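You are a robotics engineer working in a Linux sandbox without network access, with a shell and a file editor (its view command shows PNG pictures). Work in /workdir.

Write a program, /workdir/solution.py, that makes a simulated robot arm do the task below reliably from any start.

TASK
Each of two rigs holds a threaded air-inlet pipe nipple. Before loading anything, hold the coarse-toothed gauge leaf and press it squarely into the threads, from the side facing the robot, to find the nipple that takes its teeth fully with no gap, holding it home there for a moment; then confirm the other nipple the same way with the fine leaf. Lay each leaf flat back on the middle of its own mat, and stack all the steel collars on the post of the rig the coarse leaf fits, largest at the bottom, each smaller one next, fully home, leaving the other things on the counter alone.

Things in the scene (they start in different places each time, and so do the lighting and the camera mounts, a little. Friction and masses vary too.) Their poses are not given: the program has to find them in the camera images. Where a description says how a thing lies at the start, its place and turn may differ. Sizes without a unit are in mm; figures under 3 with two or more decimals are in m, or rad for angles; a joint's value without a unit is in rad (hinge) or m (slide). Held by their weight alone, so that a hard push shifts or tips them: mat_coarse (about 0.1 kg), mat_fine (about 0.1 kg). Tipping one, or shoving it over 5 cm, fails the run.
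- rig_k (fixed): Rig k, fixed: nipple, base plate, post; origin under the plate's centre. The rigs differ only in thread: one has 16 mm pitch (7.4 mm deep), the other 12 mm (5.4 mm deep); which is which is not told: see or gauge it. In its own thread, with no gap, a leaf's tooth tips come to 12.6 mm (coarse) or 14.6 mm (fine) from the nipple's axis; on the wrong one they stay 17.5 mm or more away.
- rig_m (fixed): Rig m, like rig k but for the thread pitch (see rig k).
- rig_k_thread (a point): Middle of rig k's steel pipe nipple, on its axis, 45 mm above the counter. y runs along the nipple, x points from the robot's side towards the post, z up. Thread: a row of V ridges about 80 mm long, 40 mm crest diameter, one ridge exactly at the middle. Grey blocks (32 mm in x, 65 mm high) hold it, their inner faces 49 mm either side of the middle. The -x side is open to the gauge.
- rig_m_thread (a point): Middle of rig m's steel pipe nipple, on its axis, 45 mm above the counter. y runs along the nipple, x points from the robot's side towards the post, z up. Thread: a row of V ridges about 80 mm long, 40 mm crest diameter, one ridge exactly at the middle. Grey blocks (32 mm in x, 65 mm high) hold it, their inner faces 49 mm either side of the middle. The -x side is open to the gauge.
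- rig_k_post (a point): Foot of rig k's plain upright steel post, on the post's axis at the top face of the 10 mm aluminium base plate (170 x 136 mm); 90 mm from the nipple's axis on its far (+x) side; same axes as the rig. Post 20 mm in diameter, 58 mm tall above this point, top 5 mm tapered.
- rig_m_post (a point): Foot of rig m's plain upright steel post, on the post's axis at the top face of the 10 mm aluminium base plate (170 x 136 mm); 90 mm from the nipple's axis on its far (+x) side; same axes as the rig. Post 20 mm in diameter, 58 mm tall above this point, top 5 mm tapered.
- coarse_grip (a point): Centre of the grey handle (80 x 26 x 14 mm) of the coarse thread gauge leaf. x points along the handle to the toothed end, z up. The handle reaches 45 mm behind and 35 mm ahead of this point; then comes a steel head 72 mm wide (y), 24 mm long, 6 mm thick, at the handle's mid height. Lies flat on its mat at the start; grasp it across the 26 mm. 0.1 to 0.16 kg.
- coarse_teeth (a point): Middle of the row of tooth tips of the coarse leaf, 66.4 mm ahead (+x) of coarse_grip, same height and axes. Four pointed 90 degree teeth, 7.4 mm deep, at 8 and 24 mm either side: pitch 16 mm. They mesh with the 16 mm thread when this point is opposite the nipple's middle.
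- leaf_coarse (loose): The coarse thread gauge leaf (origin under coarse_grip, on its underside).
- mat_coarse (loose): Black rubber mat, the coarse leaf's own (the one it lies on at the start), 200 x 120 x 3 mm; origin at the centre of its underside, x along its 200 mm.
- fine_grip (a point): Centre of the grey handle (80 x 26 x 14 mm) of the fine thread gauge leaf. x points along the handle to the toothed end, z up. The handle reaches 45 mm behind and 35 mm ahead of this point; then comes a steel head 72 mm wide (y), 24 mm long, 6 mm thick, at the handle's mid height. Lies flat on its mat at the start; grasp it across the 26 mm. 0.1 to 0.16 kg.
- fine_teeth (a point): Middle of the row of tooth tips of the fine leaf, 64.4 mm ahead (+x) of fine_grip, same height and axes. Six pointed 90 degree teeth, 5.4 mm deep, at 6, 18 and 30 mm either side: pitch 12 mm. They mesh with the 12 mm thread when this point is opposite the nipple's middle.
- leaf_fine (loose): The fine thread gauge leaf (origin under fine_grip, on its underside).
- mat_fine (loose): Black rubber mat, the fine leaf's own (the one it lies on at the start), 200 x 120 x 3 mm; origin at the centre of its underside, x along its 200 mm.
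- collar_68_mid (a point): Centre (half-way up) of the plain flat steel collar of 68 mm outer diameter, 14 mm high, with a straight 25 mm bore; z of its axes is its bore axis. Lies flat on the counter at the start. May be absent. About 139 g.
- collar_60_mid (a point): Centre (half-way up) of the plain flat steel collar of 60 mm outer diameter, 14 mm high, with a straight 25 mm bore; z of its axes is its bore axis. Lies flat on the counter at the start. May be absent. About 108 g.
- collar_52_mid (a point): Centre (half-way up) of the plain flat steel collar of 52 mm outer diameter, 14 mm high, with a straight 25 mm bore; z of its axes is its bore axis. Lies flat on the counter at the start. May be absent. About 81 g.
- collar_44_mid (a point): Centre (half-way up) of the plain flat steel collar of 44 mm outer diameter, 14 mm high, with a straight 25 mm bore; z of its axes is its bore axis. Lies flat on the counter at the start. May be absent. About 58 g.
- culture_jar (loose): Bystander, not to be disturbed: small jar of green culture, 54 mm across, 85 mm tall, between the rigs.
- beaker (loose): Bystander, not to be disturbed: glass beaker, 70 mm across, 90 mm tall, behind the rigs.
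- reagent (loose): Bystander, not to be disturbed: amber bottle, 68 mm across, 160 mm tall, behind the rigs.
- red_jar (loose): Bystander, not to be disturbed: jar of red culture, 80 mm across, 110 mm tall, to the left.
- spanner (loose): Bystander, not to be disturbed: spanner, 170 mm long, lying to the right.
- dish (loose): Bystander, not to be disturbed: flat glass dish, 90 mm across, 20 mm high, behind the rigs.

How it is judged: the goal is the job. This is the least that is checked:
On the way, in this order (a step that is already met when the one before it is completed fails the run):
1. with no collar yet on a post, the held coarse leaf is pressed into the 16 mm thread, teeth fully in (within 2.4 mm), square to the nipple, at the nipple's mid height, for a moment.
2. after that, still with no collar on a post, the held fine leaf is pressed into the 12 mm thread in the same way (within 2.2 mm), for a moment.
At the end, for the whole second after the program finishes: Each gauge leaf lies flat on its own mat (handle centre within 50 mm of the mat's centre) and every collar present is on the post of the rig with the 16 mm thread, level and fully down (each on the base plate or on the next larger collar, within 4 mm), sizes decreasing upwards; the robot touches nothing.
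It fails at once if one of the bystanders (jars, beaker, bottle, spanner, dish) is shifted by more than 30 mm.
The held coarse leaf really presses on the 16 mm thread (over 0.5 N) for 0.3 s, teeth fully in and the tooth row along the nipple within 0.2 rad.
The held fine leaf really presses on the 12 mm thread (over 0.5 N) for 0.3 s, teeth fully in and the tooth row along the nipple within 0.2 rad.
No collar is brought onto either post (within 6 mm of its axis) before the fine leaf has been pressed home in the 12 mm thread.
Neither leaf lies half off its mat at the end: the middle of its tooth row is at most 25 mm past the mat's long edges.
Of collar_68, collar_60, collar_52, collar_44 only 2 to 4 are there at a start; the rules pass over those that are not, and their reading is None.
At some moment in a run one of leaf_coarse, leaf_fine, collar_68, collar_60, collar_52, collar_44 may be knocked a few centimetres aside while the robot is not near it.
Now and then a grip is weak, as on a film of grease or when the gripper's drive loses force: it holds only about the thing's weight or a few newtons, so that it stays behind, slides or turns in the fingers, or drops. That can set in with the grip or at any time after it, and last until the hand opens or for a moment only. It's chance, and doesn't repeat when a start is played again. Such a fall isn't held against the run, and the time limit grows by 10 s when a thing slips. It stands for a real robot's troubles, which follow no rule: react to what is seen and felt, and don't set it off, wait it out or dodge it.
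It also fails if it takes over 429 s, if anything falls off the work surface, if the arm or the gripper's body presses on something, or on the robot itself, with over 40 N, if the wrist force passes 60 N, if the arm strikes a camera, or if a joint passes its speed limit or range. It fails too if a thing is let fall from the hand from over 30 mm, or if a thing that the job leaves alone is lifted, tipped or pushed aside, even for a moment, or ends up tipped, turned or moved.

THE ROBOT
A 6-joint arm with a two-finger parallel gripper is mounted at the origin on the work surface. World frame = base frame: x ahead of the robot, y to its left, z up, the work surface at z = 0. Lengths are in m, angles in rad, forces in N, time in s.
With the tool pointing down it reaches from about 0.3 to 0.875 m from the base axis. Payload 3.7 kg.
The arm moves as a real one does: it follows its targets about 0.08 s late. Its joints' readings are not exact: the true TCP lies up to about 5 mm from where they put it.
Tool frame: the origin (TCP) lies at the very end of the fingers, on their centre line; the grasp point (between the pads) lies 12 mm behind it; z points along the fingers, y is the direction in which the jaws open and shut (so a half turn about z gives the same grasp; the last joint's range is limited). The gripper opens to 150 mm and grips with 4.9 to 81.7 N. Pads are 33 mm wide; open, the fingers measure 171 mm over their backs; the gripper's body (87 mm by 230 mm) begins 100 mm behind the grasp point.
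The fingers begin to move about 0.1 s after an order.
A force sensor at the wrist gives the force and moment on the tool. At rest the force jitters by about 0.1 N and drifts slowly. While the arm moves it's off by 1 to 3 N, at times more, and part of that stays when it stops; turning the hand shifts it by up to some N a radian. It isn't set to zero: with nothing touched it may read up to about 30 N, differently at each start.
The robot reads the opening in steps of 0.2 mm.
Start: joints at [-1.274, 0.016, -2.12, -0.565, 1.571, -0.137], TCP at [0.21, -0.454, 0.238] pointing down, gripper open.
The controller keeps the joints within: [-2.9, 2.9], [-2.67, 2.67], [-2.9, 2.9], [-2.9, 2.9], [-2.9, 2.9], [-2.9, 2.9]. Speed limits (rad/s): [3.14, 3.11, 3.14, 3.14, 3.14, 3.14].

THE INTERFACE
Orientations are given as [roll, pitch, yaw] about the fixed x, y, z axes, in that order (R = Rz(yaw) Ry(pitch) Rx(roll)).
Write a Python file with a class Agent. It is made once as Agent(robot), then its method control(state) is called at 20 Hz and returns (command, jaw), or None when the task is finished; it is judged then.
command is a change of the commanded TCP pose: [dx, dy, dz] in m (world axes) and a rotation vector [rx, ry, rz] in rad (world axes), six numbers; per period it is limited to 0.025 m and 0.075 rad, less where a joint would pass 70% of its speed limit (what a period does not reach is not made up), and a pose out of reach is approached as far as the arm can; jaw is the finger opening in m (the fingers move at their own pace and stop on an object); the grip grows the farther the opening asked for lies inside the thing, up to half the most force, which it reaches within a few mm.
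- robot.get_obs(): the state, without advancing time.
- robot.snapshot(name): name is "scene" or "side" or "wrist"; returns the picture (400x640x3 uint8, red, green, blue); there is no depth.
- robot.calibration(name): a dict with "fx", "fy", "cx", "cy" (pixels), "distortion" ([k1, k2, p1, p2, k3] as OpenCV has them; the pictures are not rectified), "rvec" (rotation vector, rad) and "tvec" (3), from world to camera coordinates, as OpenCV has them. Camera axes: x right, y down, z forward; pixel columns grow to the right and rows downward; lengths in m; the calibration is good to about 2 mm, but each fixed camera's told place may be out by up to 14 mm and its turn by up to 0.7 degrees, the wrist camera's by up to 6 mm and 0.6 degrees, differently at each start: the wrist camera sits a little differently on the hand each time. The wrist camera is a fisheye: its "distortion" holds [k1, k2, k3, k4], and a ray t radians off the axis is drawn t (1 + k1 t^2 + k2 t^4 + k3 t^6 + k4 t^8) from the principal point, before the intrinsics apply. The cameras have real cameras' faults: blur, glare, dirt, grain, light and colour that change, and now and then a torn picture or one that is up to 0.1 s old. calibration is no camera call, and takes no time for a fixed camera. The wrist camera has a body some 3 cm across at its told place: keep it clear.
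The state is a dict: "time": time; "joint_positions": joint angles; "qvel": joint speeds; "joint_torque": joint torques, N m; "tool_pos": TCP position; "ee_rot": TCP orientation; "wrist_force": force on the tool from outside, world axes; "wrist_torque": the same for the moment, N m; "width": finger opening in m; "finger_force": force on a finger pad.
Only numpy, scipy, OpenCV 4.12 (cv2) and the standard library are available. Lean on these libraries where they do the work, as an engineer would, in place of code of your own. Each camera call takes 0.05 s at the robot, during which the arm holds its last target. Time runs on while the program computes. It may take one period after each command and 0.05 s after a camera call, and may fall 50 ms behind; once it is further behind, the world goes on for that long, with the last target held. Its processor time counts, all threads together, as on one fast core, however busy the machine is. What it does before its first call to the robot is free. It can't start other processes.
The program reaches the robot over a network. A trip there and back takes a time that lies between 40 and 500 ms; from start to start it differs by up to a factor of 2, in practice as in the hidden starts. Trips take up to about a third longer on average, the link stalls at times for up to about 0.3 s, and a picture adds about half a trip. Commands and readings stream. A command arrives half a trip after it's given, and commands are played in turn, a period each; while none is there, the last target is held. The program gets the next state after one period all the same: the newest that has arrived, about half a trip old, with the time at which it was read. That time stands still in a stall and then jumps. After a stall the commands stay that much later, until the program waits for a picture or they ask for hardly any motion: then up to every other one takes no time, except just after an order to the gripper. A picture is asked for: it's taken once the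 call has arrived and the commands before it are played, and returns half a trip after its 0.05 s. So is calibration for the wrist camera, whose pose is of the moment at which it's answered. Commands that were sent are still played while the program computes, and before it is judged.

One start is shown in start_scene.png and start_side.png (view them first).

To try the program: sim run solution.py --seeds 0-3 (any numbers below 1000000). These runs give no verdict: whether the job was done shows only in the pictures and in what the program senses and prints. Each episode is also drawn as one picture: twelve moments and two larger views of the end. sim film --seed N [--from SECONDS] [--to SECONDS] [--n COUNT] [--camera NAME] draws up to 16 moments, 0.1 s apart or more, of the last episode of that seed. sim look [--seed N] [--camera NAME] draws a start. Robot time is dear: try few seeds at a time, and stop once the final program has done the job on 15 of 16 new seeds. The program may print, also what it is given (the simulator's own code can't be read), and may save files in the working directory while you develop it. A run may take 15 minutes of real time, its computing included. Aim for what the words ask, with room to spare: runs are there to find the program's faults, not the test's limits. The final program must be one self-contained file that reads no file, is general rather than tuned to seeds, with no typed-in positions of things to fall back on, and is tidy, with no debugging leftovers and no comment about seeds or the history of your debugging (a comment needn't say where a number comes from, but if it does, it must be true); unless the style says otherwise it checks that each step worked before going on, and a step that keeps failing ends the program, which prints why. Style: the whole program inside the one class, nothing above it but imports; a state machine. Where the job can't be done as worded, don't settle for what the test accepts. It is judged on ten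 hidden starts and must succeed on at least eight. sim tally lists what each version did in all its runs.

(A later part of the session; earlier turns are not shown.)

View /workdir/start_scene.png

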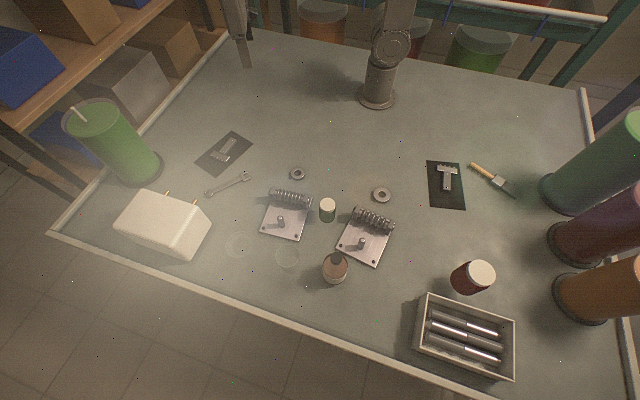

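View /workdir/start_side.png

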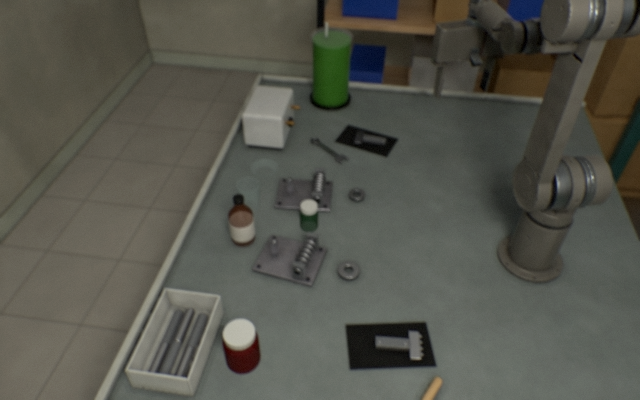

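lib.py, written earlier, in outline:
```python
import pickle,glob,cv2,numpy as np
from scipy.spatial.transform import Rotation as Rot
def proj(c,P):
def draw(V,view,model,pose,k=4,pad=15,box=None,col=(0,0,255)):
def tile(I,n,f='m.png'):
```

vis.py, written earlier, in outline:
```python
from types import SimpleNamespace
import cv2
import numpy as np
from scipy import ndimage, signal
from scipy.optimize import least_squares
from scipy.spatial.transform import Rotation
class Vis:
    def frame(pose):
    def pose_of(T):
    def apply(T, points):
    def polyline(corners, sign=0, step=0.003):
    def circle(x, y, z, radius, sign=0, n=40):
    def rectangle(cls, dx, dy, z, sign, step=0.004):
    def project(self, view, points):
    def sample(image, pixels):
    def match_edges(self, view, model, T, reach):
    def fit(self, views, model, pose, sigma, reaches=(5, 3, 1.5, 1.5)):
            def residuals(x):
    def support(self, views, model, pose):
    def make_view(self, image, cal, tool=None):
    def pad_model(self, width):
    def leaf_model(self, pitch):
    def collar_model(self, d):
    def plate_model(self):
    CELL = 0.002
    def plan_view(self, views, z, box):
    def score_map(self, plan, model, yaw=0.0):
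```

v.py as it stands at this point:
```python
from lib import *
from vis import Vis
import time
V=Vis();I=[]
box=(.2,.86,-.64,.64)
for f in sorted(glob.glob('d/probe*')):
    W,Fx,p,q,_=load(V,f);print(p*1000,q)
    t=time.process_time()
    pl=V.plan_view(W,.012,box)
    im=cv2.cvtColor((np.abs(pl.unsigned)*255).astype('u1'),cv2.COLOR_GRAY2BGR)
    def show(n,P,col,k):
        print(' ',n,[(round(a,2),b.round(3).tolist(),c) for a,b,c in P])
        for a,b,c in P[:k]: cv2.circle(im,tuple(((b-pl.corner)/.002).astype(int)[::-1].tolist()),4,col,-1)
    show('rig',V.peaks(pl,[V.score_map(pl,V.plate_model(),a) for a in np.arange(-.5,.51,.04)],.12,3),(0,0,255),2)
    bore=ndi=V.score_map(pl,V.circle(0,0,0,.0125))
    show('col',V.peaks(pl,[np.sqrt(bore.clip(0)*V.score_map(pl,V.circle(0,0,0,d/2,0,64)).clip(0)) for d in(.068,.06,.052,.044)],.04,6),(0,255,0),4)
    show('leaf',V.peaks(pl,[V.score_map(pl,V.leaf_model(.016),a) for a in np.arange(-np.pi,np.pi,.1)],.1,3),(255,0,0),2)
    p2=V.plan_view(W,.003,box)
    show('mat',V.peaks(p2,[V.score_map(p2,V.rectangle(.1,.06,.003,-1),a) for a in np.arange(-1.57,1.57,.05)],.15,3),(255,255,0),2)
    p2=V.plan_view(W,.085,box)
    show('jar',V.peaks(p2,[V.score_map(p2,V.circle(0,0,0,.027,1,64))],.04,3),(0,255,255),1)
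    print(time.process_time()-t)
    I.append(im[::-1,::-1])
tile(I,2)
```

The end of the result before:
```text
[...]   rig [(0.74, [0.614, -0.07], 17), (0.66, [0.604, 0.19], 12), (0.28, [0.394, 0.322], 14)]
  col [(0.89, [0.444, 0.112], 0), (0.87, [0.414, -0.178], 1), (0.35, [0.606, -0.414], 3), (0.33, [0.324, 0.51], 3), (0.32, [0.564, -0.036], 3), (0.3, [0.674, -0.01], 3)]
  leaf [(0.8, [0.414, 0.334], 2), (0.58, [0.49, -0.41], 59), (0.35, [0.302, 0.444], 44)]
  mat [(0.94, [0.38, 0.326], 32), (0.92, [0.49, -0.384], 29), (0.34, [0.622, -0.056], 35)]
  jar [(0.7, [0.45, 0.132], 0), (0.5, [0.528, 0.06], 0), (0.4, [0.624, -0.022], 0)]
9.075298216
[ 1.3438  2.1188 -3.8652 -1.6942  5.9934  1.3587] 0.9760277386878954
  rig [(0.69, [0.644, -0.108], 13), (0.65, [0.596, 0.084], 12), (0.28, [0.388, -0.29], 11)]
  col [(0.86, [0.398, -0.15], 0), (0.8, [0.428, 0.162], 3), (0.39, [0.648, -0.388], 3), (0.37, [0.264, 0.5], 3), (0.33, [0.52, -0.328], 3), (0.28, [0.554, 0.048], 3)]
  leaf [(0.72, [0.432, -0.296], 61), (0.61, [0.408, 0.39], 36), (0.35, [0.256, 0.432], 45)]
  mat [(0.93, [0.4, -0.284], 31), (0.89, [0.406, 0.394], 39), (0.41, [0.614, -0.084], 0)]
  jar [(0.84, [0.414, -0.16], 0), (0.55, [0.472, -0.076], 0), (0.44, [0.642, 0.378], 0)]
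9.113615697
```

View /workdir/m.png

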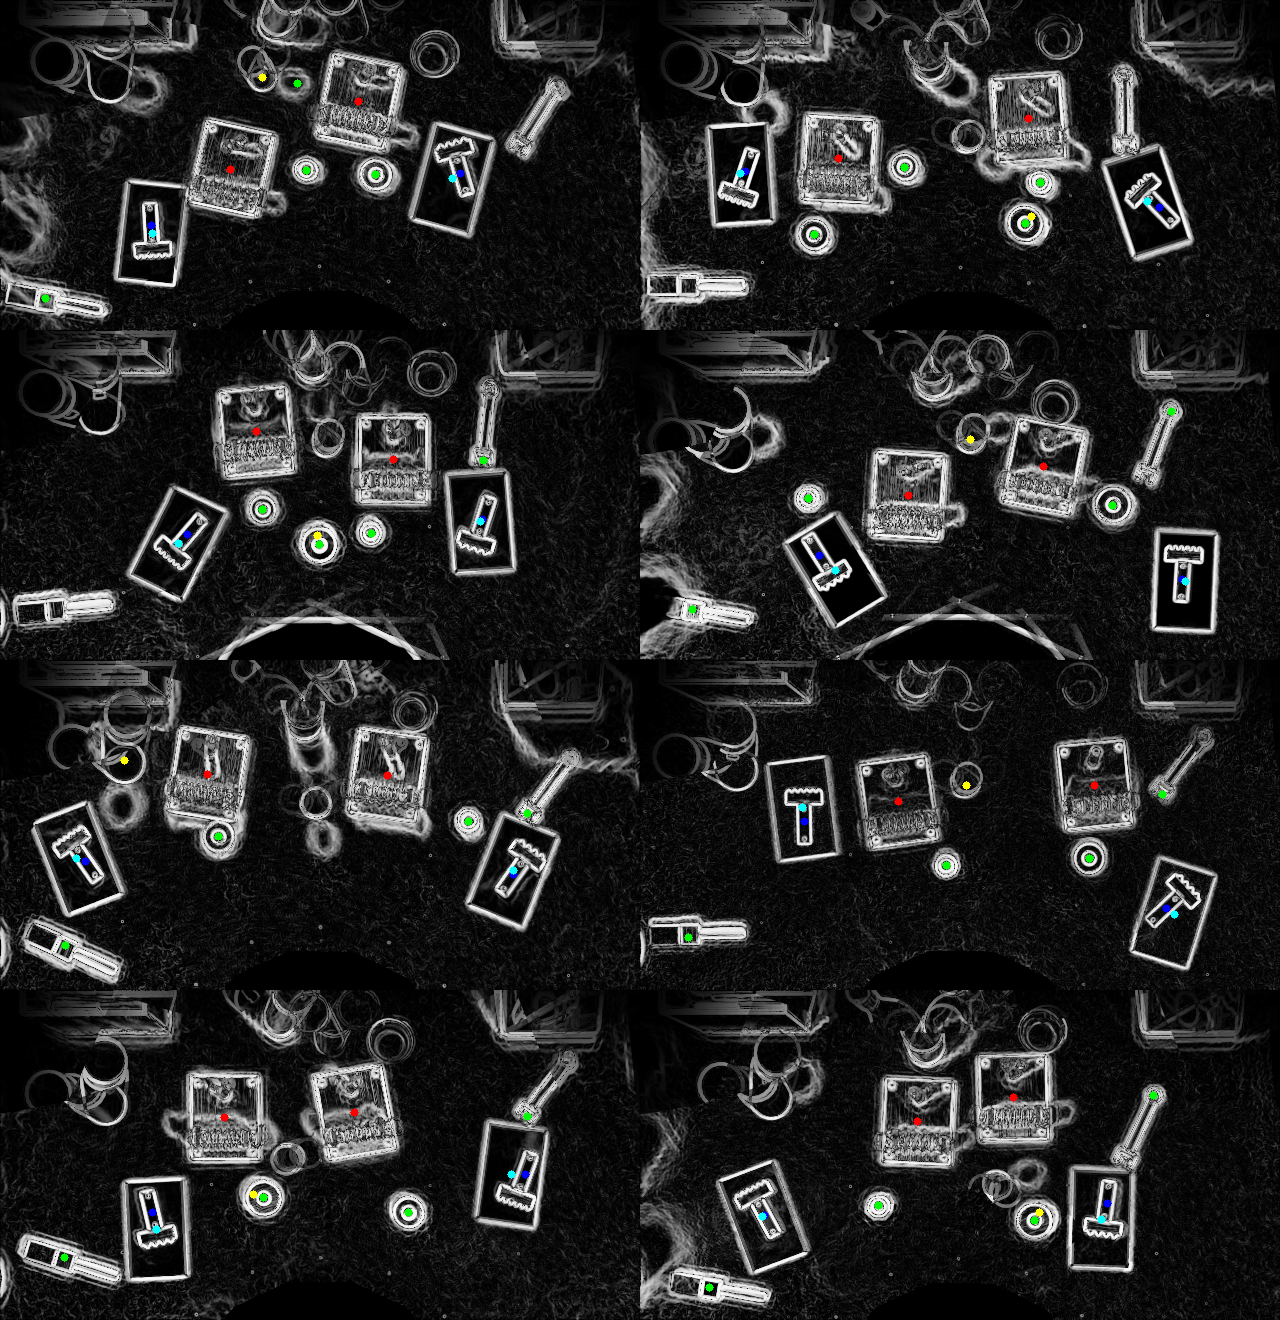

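```bash
cd /workdir; mkdir -p s c; i=2; for f in d/probe_*; do mv $f s/$i.pkl; i=$((i+1)); done
cat > mk3.py <<'E'
v=open('vis.py').read()
v+='''
import pickle,time
class Agent(Vis):
    def __init__(s, robot):
        cv2.setNumThreads(1)
        s.r=robot; s.g=s.run(); s.log=[]; s.shots=[]; s.jaw=0.15; s.tag=''
    def control(s, st):
        s.st=st
        try:
            c=next(s.g); s.log.append(dict(st,cmd=s.p.copy(),tag=s.tag)); return c,s.jaw
        except StopIteration:
            pickle.dump((s.log,s.shots),open('c/%d.pkl'%int(time.time()*10),'wb')); return None
    def move(s,p,yaw,v=0.3,w=14):
        R=Rotation.from_euler('xyz',[np.pi,0,yaw]);p=np.array(p,float)
        n=int(max(np.linalg.norm(p-s.p)/v,(R*s.R.inv()).magnitude()/0.9)*1.5/0.05)+4
        d=p-s.p; ww=(R*s.R.inv()).as_rotvec()
        u=np.linspace(0,1,n+1); u=u*u*(3-2*u)
        for k in np.diff(u):
            s.p=s.p+d*k; yield np.r_[d*k,ww*k]
        s.R=R
        yield from s.wait(w)
    def wait(s,n):
        for i in range(n): yield np.zeros(6)
    def shot(s,n='wrist'):
        im=s.r.snapshot(n); c=s.r.calibration(n); o=s.r.get_obs()
        s.shots.append((n,im,c,o)); return s.make_view(im,c,1)
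    def touch(s,p,yaw):
        yield from s.move((p[0],p[1],p[2]+.1),yaw,w=0)
        yield from s.move((p[0],p[1],p[2]+.008),yaw,.1)
        f0=s.st['wrist_force'].copy(); s.tag='touch'
        for i in range(120):
            if s.st['wrist_force'][2]-f0[2]>4: break
            d=np.array([0,0,-.00012]);s.p=s.p+d; yield np.r_[d,0,0,0]
        yield from s.wait(14); s.tag=''
        print('touch',p,s.p,s.st['tool_pos'],s.st['wrist_force']-f0)
        s.shot()
        yield from s.move((p[0],p[1],.16),yaw,w=0)
    def run(s):
        s.p=np.array(s.st['tool_pos']); s.R=Rotation.from_euler('xyz',s.st['ee_rot'])
        W=[s.shot()]
        for b in (-45,-15,15):
            a=np.radians(b)
            yield from s.move((.47*np.cos(a),.47*np.sin(a),.25),a,.4)
            W.append(s.shot())
        pl=s.plan_view(W[1:],.012,(.35,.8,-.4,.4)); A=np.arange(-.4,.41,.05)
        rigs=s.peaks(pl,[s.score_map(pl,s.plate_model(),a) for a in A],.12,2)
        pl=s.plan_view(W[1:],.003,(.2,.7,-.6,-.1)); B=np.arange(-.8,.8,.05)
        mat=s.peaks(pl,[s.score_map(pl,s.rectangle(.1,.06,.003,-1),a) for a in B],.12,1)[0]
        rigs.sort(key=lambda r:-r[1][1])
        s.shots.append(('info',None,([(r[1],A[r[2]]) for r in rigs],(mat[1],B[mat[2]])),None))
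        e=lambda a:np.array([np.cos(a),np.sin(a)])
        c,a=rigs[0][1],A[rigs[0][2]]
        for da in (0,1.3,-1.3):
            yield from s.move((*(c-.03*e(a)),.17),a+da); s.shot()
        s.jaw=.026
        for c,a in [(r[1],A[r[2]]) for r in rigs]:
            yield from s.move((*(c-.1*e(a)),.13),a); s.shot()
            yield from s.move((*(c-.07*e(a)),.105),a); s.shot()
        s.jaw=.06
        yield from s.move((*(c+.04*e(a)),.11),a); s.shot()
        yield from s.touch((*(c+.02*e(a)),.01),a)
        c,a=mat[1],B[mat[2]]
        yield from s.move((*(c-.076*e(a)),.13),a); s.shot()
        yield from s.move((*(c-.076*e(a)),.06),a); s.shot()
        s.jaw=.09
        yield from s.touch((*(c-.083*e(a)),.003),a)
'''
open('probe3.py','w').write(v)
E
python3 mk3.py; sim run probe3.py --seeds 4,5,7; ls c
```

```text
seed 4: ran (54.05 s, 0.47 s of it while the program computed)
  peaks (forces smoothed over 0.04 s; joint_speed as a share of its limit): {'wrist_N': 21.19, 'joint_speed': 0.3}
  printed:
    touch (np.float64(0.62), np.float64(-0.15000000000000002), 0.01) [ 0.62    -0.15     0.01068] [ 0.62021801 -0.15056586  0.01235007] [-12.76752986   4.92547857  16.10357393]
    touch (np.float64(0.39510372838721786), np.float64(-0.3261482710494663), 0.003) [ 0.39510373 -0.32614827  0.00356   ] [ 0.39541299 -0.32691425  0.00495136] [-4.68840572  6.69581455 12.58799248]
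seed 5: ran (56.1 s, 0.47 s of it while the program computed)
  peaks (forces smoothed over 0.04 s; joint_speed as a share of its limit): {'wrist_N': 19.53, 'joint_speed': 0.28}
  printed:
    touch (np.float64(0.6116013315568248), np.float64(-0.17597338661590123), 0.01) [ 0.61160133 -0.17597339  0.0108    ] [ 0.61175568 -0.17653453  0.01234489] [-10.60550846   5.85724953  15.4031475 ]
    touch (np.float64(0.27910372838721775), np.float64(-0.4518517289505337), 0.003) [ 0.27910373 -0.45185173  0.00356   ] [ 0.2794423  -0.45281836  0.00498244] [-2.7932292   6.65352939 10.9744994 ]
seed 7: ran (53.4 s, 0.46 s of it while the program computed)
  peaks (forces smoothed over 0.04 s; joint_speed as a share of its limit): {'wrist_N': 16.29, 'joint_speed': 0.3}
  printed:
    touch (np.float64(0.6497754215587208), np.float64(-0.136988762649472), 0.01) [ 0.64977542 -0.13698876  0.01104   ] [ 0.6499733  -0.13755381  0.01244875] [-9.54992114  3.28814699 11.87673373]
    touch (np.float64(0.36203206483366757), np.float64(-0.35753948198119756), 0.003) [ 0.36203206 -0.35753948  0.00368   ] [ 0.36218946 -0.35814116  0.00496094] [-3.78600051  8.09856051 13.79298135]
seed 4 drawn, picture: /workdir/pics/film_12_4.png
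seed 5 drawn, picture: /workdir/pics/film_12_5.png
seed 7 drawn, picture: /workdir/pics/film_12_7.png
3 run
17992241490.pkl
17992241491.pkl
17992241688.pkl
```

```bash
cd /workdir; cat > v.py <<'E'
from lib import *
from vis import Vis
V=Vis();I=[]
for n,f in enumerate(sorted(glob.glob('c/*.pkl'))):
    W,_,p,q,log=load(V,f);print(p*1000,q)
    if n==0:
        T=[l for l in log if l['tag']=='touch']
        for l in T[:90:2]: print(round(l['time'],2),l['cmd'][2].round(5),l['tool_pos'],l['wrist_force'].round(1),l['wrist_torque'].round(2))
    rigs,mat=[s for s in pickle.load(open(f,'rb'))[1] if s[0]=='info'][0][2]
    for i,r in [(4,0),(5,0),(6,0),(7,0),(8,0),(9,1),(10,1),(11,1),(12,1)]:
        m=V.plate_model();p,q=V.fit([W[i]],m,[*rigs[r][0],0,0,0,rigs[r][1]],[.01,.01,.01,.01,.01,.1])
        print(i,p*1000,round(q,2))
        if i in(4,7,10): I.append(draw(V,W[i],m,p,k=3))
    for i in (13,14):
        m=V.rectangle(.1,.06,.003,-1);p,q=V.fit([W[i]],m,[*mat[0],0,0,0,mat[1]],[.01,.01,.01,.01,.01,.1])
        print('mat',p*1000,round(q,2))
tile(I,3)
E
python3 v.py
```

View /workdir/m.png

```text
Traceback (most recent call last):
  File "/workdir/v.py", line 5, in <module>
    W,_,p,q,log=load(V,f);print(p*1000,q)
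                ~~~~^^^^^
  File "/workdir/lib.py", line 39, in load
    return out,[V.make_view(s[1],s[2]) for s in sh if s[0]!='wrist'],p,q,log
                ~~~~~~~~~~~^^^^^^^^^^^
  File "/workdir/vis.py", line 104, in make_view
    view.K = np.array([[cal["fx"], 0, cal["cx"]], [0, cal["fy"], cal["cy"]], [0, 0, 1]])
                        ~~~^^^^^^
TypeError: tuple indices must be integers or slices, not str
```

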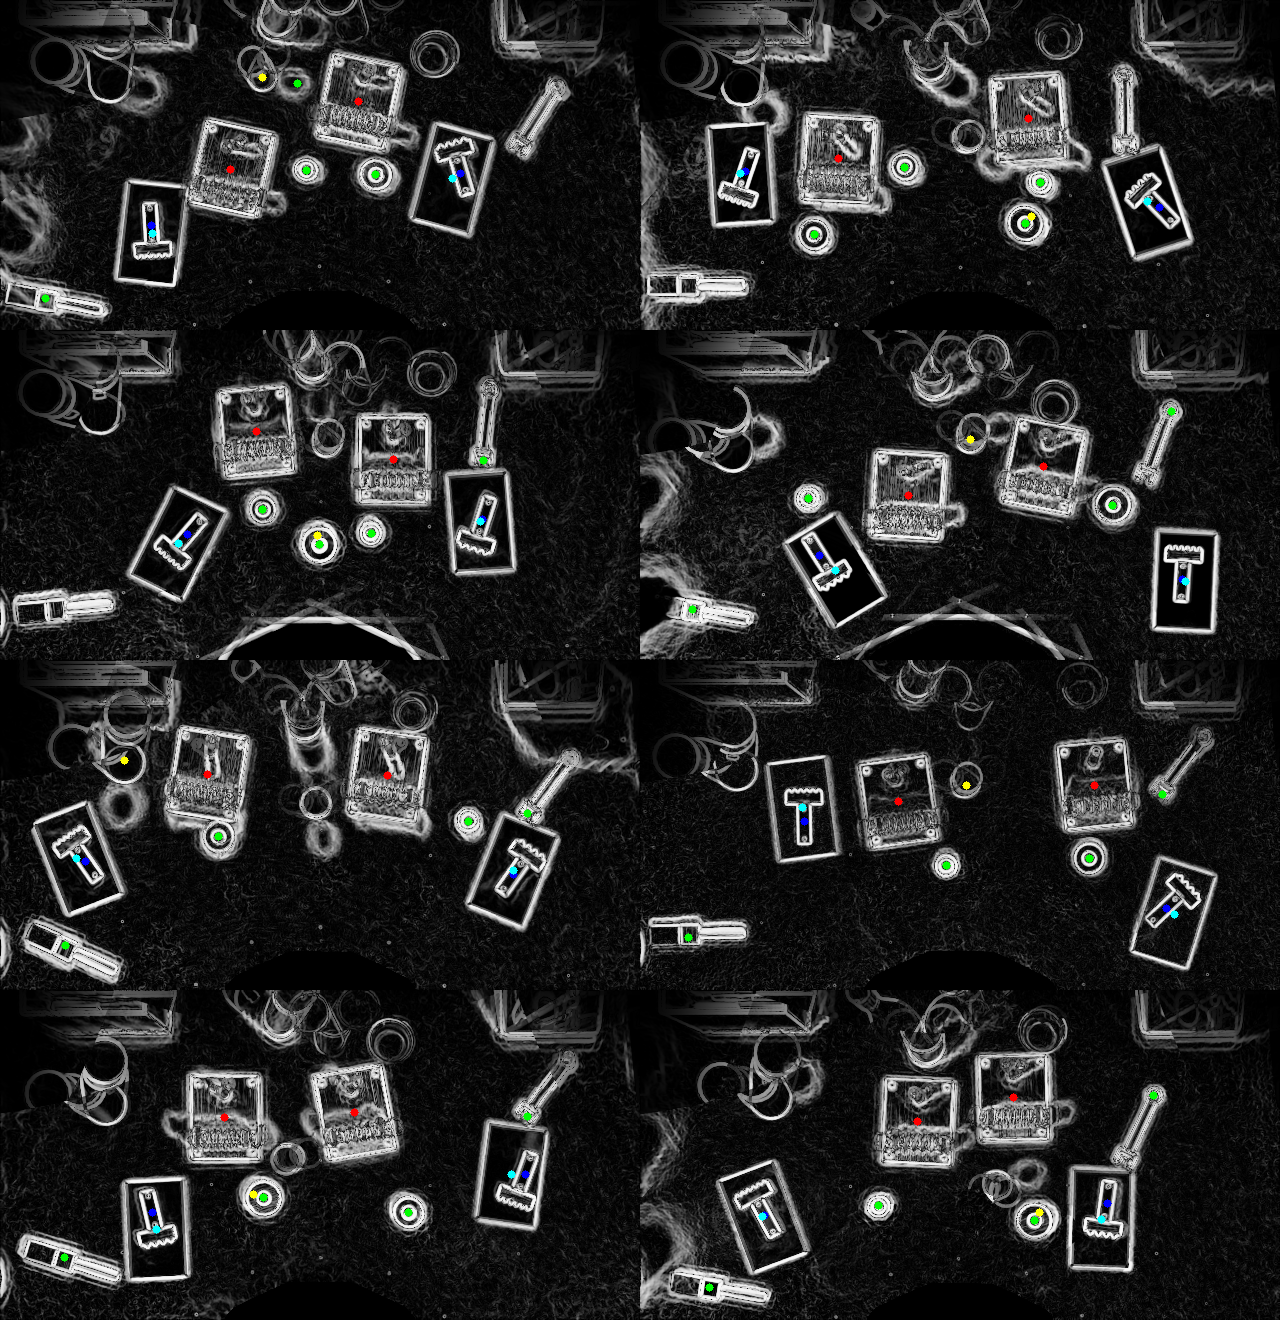

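```bash
cd /workdir; sed -i "s/for s in sh if s\[0\]!='wrist'/for s in sh if s[0] in('scene','side')/" lib.py; python3 v.py
```

View /workdir/m.png

```text
[ 0.3324 -1.9313 -3.5585 -0.8744 -1.0803 -3.2932] 0.9790009895244286
33.77 0.01788 [ 0.65   -0.1375  0.0186] [ 1.2 -5.7  0.8] [-0.11 -0.05 -0.07]
33.86 0.01764 [ 0.65   -0.1375  0.0186] [ 1.1 -5.9  0.7] [-0.1  -0.03 -0.07]
33.97 0.0174 [ 0.65   -0.1375  0.0186] [ 1.2 -5.7  1. ] [-0.12 -0.06 -0.07]
34.07 0.01716 [ 0.65   -0.1375  0.0186] [ 1. -6.  1.] [-0.11 -0.04 -0.06]
34.17 0.01692 [ 0.6501 -0.1376  0.0187] [ 1.1 -6.1  0.9] [-0.13 -0.04 -0.08]
34.25 0.01668 [ 0.6502 -0.1376  0.0187] [ 1.  -5.9  1. ] [-0.13 -0.04 -0.08]
34.37 0.01644 [ 0.6501 -0.1376  0.0182] [ 0.9 -6.1  0.5] [-0.12 -0.05 -0.08]
34.47 0.0162 [ 0.65   -0.1375  0.0177] [ 0.7 -5.7  0.1] [-0.11 -0.05 -0.08]
34.57 0.01596 [ 0.6499 -0.1375  0.0174] [ 1.1 -5.7  0.7] [-0.11 -0.04 -0.06]
34.66 0.01572 [ 0.6499 -0.1375  0.0172] [ 0.9 -6.   0.6] [-0.11 -0.04 -0.07]
34.76 0.01548 [ 0.6499 -0.1375  0.0169] [ 0.9 -6.   0.9] [-0.11 -0.05 -0.07]
34.88 0.01524 [ 0.6499 -0.1375  0.0166] [ 0.8 -5.7  0.6] [-0.12 -0.03 -0.08]
34.96 0.015 [ 0.6499 -0.1375  0.0164] [ 0.7 -6.   0.7] [-0.12 -0.04 -0.07]
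35.05 0.01476 [ 0.6499 -0.1375  0.0162] [ 0.9 -5.9  0.8] [-0.11 -0.03 -0.07]
35.17 0.01452 [ 0.6499 -0.1375  0.0159] [ 0.9 -6.   0.5] [-0.13 -0.03 -0.09]
35.26 0.01428 [ 0.6499 -0.1375  0.0157] [ 1.  -6.   0.6] [-0.13 -0.04 -0.06]
35.37 0.01404 [ 0.6499 -0.1375  0.0155] [ 0.9 -6.3  0.6] [-0.12 -0.04 -0.09]
35.47 0.0138 [ 0.6499 -0.1375  0.0152] [ 0.9 -6.3  0.8] [-0.11 -0.05 -0.08]
35.58 0.01356 [ 0.6499 -0.1375  0.0149] [ 0.6 -6.   0.8] [-0.12 -0.05 -0.08]
35.67 0.01332 [ 0.6499 -0.1375  0.0147] [ 0.8 -5.9  0.8] [-0.11 -0.04 -0.07]
35.77 0.01308 [ 0.6499 -0.1375  0.0145] [ 0.8 -6.   0.8] [-0.11 -0.05 -0.06]
35.87 0.01284 [ 0.6499 -0.1375  0.0143] [ 1.1 -6.   0.7] [-0.14 -0.04 -0.08]
35.97 0.0126 [ 0.6499 -0.1375  0.014 ] [ 0.7 -5.9  0.5] [-0.12 -0.02 -0.06]
36.07 0.01236 [ 0.6499 -0.1375  0.0138] [ 0.9 -5.9  0.5] [-0.13 -0.04 -0.09]
36.16 0.01212 [ 0.6499 -0.1375  0.0135] [ 1.  -6.2  0.8] [-0.12 -0.05 -0.07]
36.27 0.01188 [ 0.6499 -0.1375  0.0133] [ 0.9 -5.9  0.9] [-0.11 -0.03 -0.07]
36.37 0.01164 [ 0.6499 -0.1375  0.013 ] [ 1.1 -5.7  0.5] [-0.12 -0.04 -0.07]
36.46 0.0114 [ 0.6499 -0.1375  0.0128] [ 0.5 -6.1  0.6] [-0.11 -0.05 -0.08]
36.57 0.01116 [ 0.6499 -0.1375  0.0126] [ 0.7 -6.2  0.8] [-0.13 -0.04 -0.08]
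36.66 0.01104 [ 0.65   -0.1375  0.0125] [-2.5 -4.6  4.9] [ 0.04  0.76 -0.2 ]
36.77 0.01104 [ 0.65   -0.1376  0.0125] [-5.4 -3.6  9.1] [ 0.19  1.5  -0.3 ]
36.87 0.01104 [ 0.65   -0.1376  0.0125] [-7.9 -2.6 11.7] [ 0.3   2.06 -0.38]
36.95 0.01104 [ 0.65   -0.1376  0.0125] [-8.6 -2.3 12.6] [ 0.34  2.27 -0.41]
37.07 0.01104 [ 0.65   -0.1376  0.0124] [-8.6 -2.6 12.7] [ 0.33  2.26 -0.39]
37.16 0.01104 [ 0.65   -0.1376  0.0124] [-8.4 -2.6 12.8] [ 0.32  2.24 -0.41]
37.25 0.01104 [ 0.65   -0.1376  0.0125] [-8.6 -2.3 12.6] [ 0.31  2.23 -0.41]
46.67 0.01088 [ 0.3622 -0.3581  0.0116] [ 1.  -6.   0.4] [-0.12 -0.04 -0.07]
46.77 0.01064 [ 0.3622 -0.3581  0.0116] [ 1.2 -6.   0.5] [-0.13 -0.03 -0.07]
46.86 0.0104 [ 0.3622 -0.3581  0.0116] [ 0.8 -5.8  0.4] [-0.12 -0.02 -0.09]
46.96 0.01016 [ 0.3622 -0.3581  0.0116] [ 1.  -6.1  0.5] [-0.12 -0.04 -0.08]
47.07 0.00992 [ 0.3624 -0.3583  0.0118] [ 1.2 -5.5  0.4] [-0.12 -0.04 -0.08]
47.17 0.00968 [ 0.3624 -0.3583  0.0116] [ 1.1 -5.8  0.7] [-0.13 -0.04 -0.09]
47.27 0.00944 [ 0.3623 -0.3582  0.0111] [ 1.  -6.   0.5] [-0.11 -0.02 -0.07]
47.37 0.0092 [ 0.3622 -0.3581  0.0107] [ 1.3 -6.3  0.7] [-0.12 -0.04 -0.08]
47.47 0.00896 [ 0.3622 -0.3581  0.0104] [ 1.2 -6.   0.5] [-0.12 -0.03 -0.07]
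4 [ 630.8099  224.5427   -6.0714    4.9968   24.2332 -156.035 ] 0.68
5 [ 632.4725  221.9899   -5.4752   14.82     -3.1314 -154.7783] 0.79
6 [ 632.6872  227.4513   -5.2033  -17.8353   12.0583 -155.8533] 0.77
7 [ 631.8355  224.909    -6.0049   16.9366   -1.4813 -151.713 ] 0.7
8 [ 631.7357  224.8429   -6.2374   12.0037    2.1892 -152.9935] 0.65
9 [ 630.8024 -136.4636   -5.1297    7.8945    2.5537 -138.5764] 0.72
10 [ 630.9817 -136.5073   -5.2312   12.3777    3.0772 -137.5619] 0.67
11 [ 629.5628 -136.5524   -5.7288   -3.9467    6.9156 -145.2147] 0.71
12 [ 630.3402 -136.1175   -4.4182   -0.038    -3.9227 -143.5521] 0.75
mat [ 439.3797 -388.0497   -2.8748   -5.4177    1.1934 -375.1525] 0.98
mat [ 439.7849 -387.7101   -2.859    -3.5229    2.4262 -375.2186] 0.98
[ 2.1949 -0.5207  2.394   1.4024  0.3938 -3.1885] 0.9784304113607658
4 [657.3796 125.9292  -5.6229   8.7724  25.3653  86.3031] 0.74
5 [659.423  123.9624  -5.4571   9.7759  -7.4301  91.2039] 0.8
6 [658.7349 128.561   -5.6772 -12.6738   4.989   90.2412] 0.79
7 [657.9534 126.519   -5.3056  12.6794  -4.0537  88.2049] 0.72
8 [658.0289 126.5777  -5.2302  13.6783   0.9143  88.9771] 0.7
9 [ 600.3004 -148.4161   -5.0641   11.0846   -5.7045   -0.7707] 0.71
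10 [ 600.7699 -148.6127   -5.984    12.129    -2.1756    1.2903] 0.64
11 [ 598.9662 -149.146    -6.3261   -2.2069    9.2806   -1.1612] 0.71
12 [ 600.085  -148.3984   -4.7124   -0.4847    1.9512   -6.6949] 0.72
mat [ 475.7436 -323.0616   -3.0185   -1.51      2.939    73.9305] 0.99
mat [ 475.9876 -322.908    -2.9589   -2.1659    2.597    73.8555] 0.98
[ 4.9227  0.9348  0.4885 -1.4933  1.9024  5.4957] 0.9729496260779515
4 [527.224  103.2911  -6.9356   3.0159 -16.5561 -62.2094] 0.76
5 [529.0505 101.5873  -7.6423 -11.5164   7.2361 -63.6541] 0.84
6 [528.5547 105.5064  -7.6278   9.378   -2.3984 -62.5952] 0.8
7 [528.599  103.6228  -6.6213  -6.2215   7.5063 -61.5165] 0.78
8 [527.7163 103.7725  -6.2241  -7.2266  -3.754  -64.0151] 0.73
9 [ 588.1408 -168.7735   -5.4019   -2.4694    3.4198 -193.0613] 0.76
10 [ 587.4999 -168.4197   -4.6105   -9.3781   -4.677  -196.4843] 0.73
11 [ 591.7606 -169.4391   -3.2137   -1.506    -1.4264 -193.4597] 0.55
12 [ 591.8736 -169.2319   -2.7084   -0.778    -1.6755 -192.5197] 0.55
mat [ 357.7451 -452.0421   -2.6622   -2.0849    1.4253  -47.6631] 0.98
mat [ 357.9406 -451.7146   -2.5134   -2.2014    3.5328  -47.9044] 0.98
```

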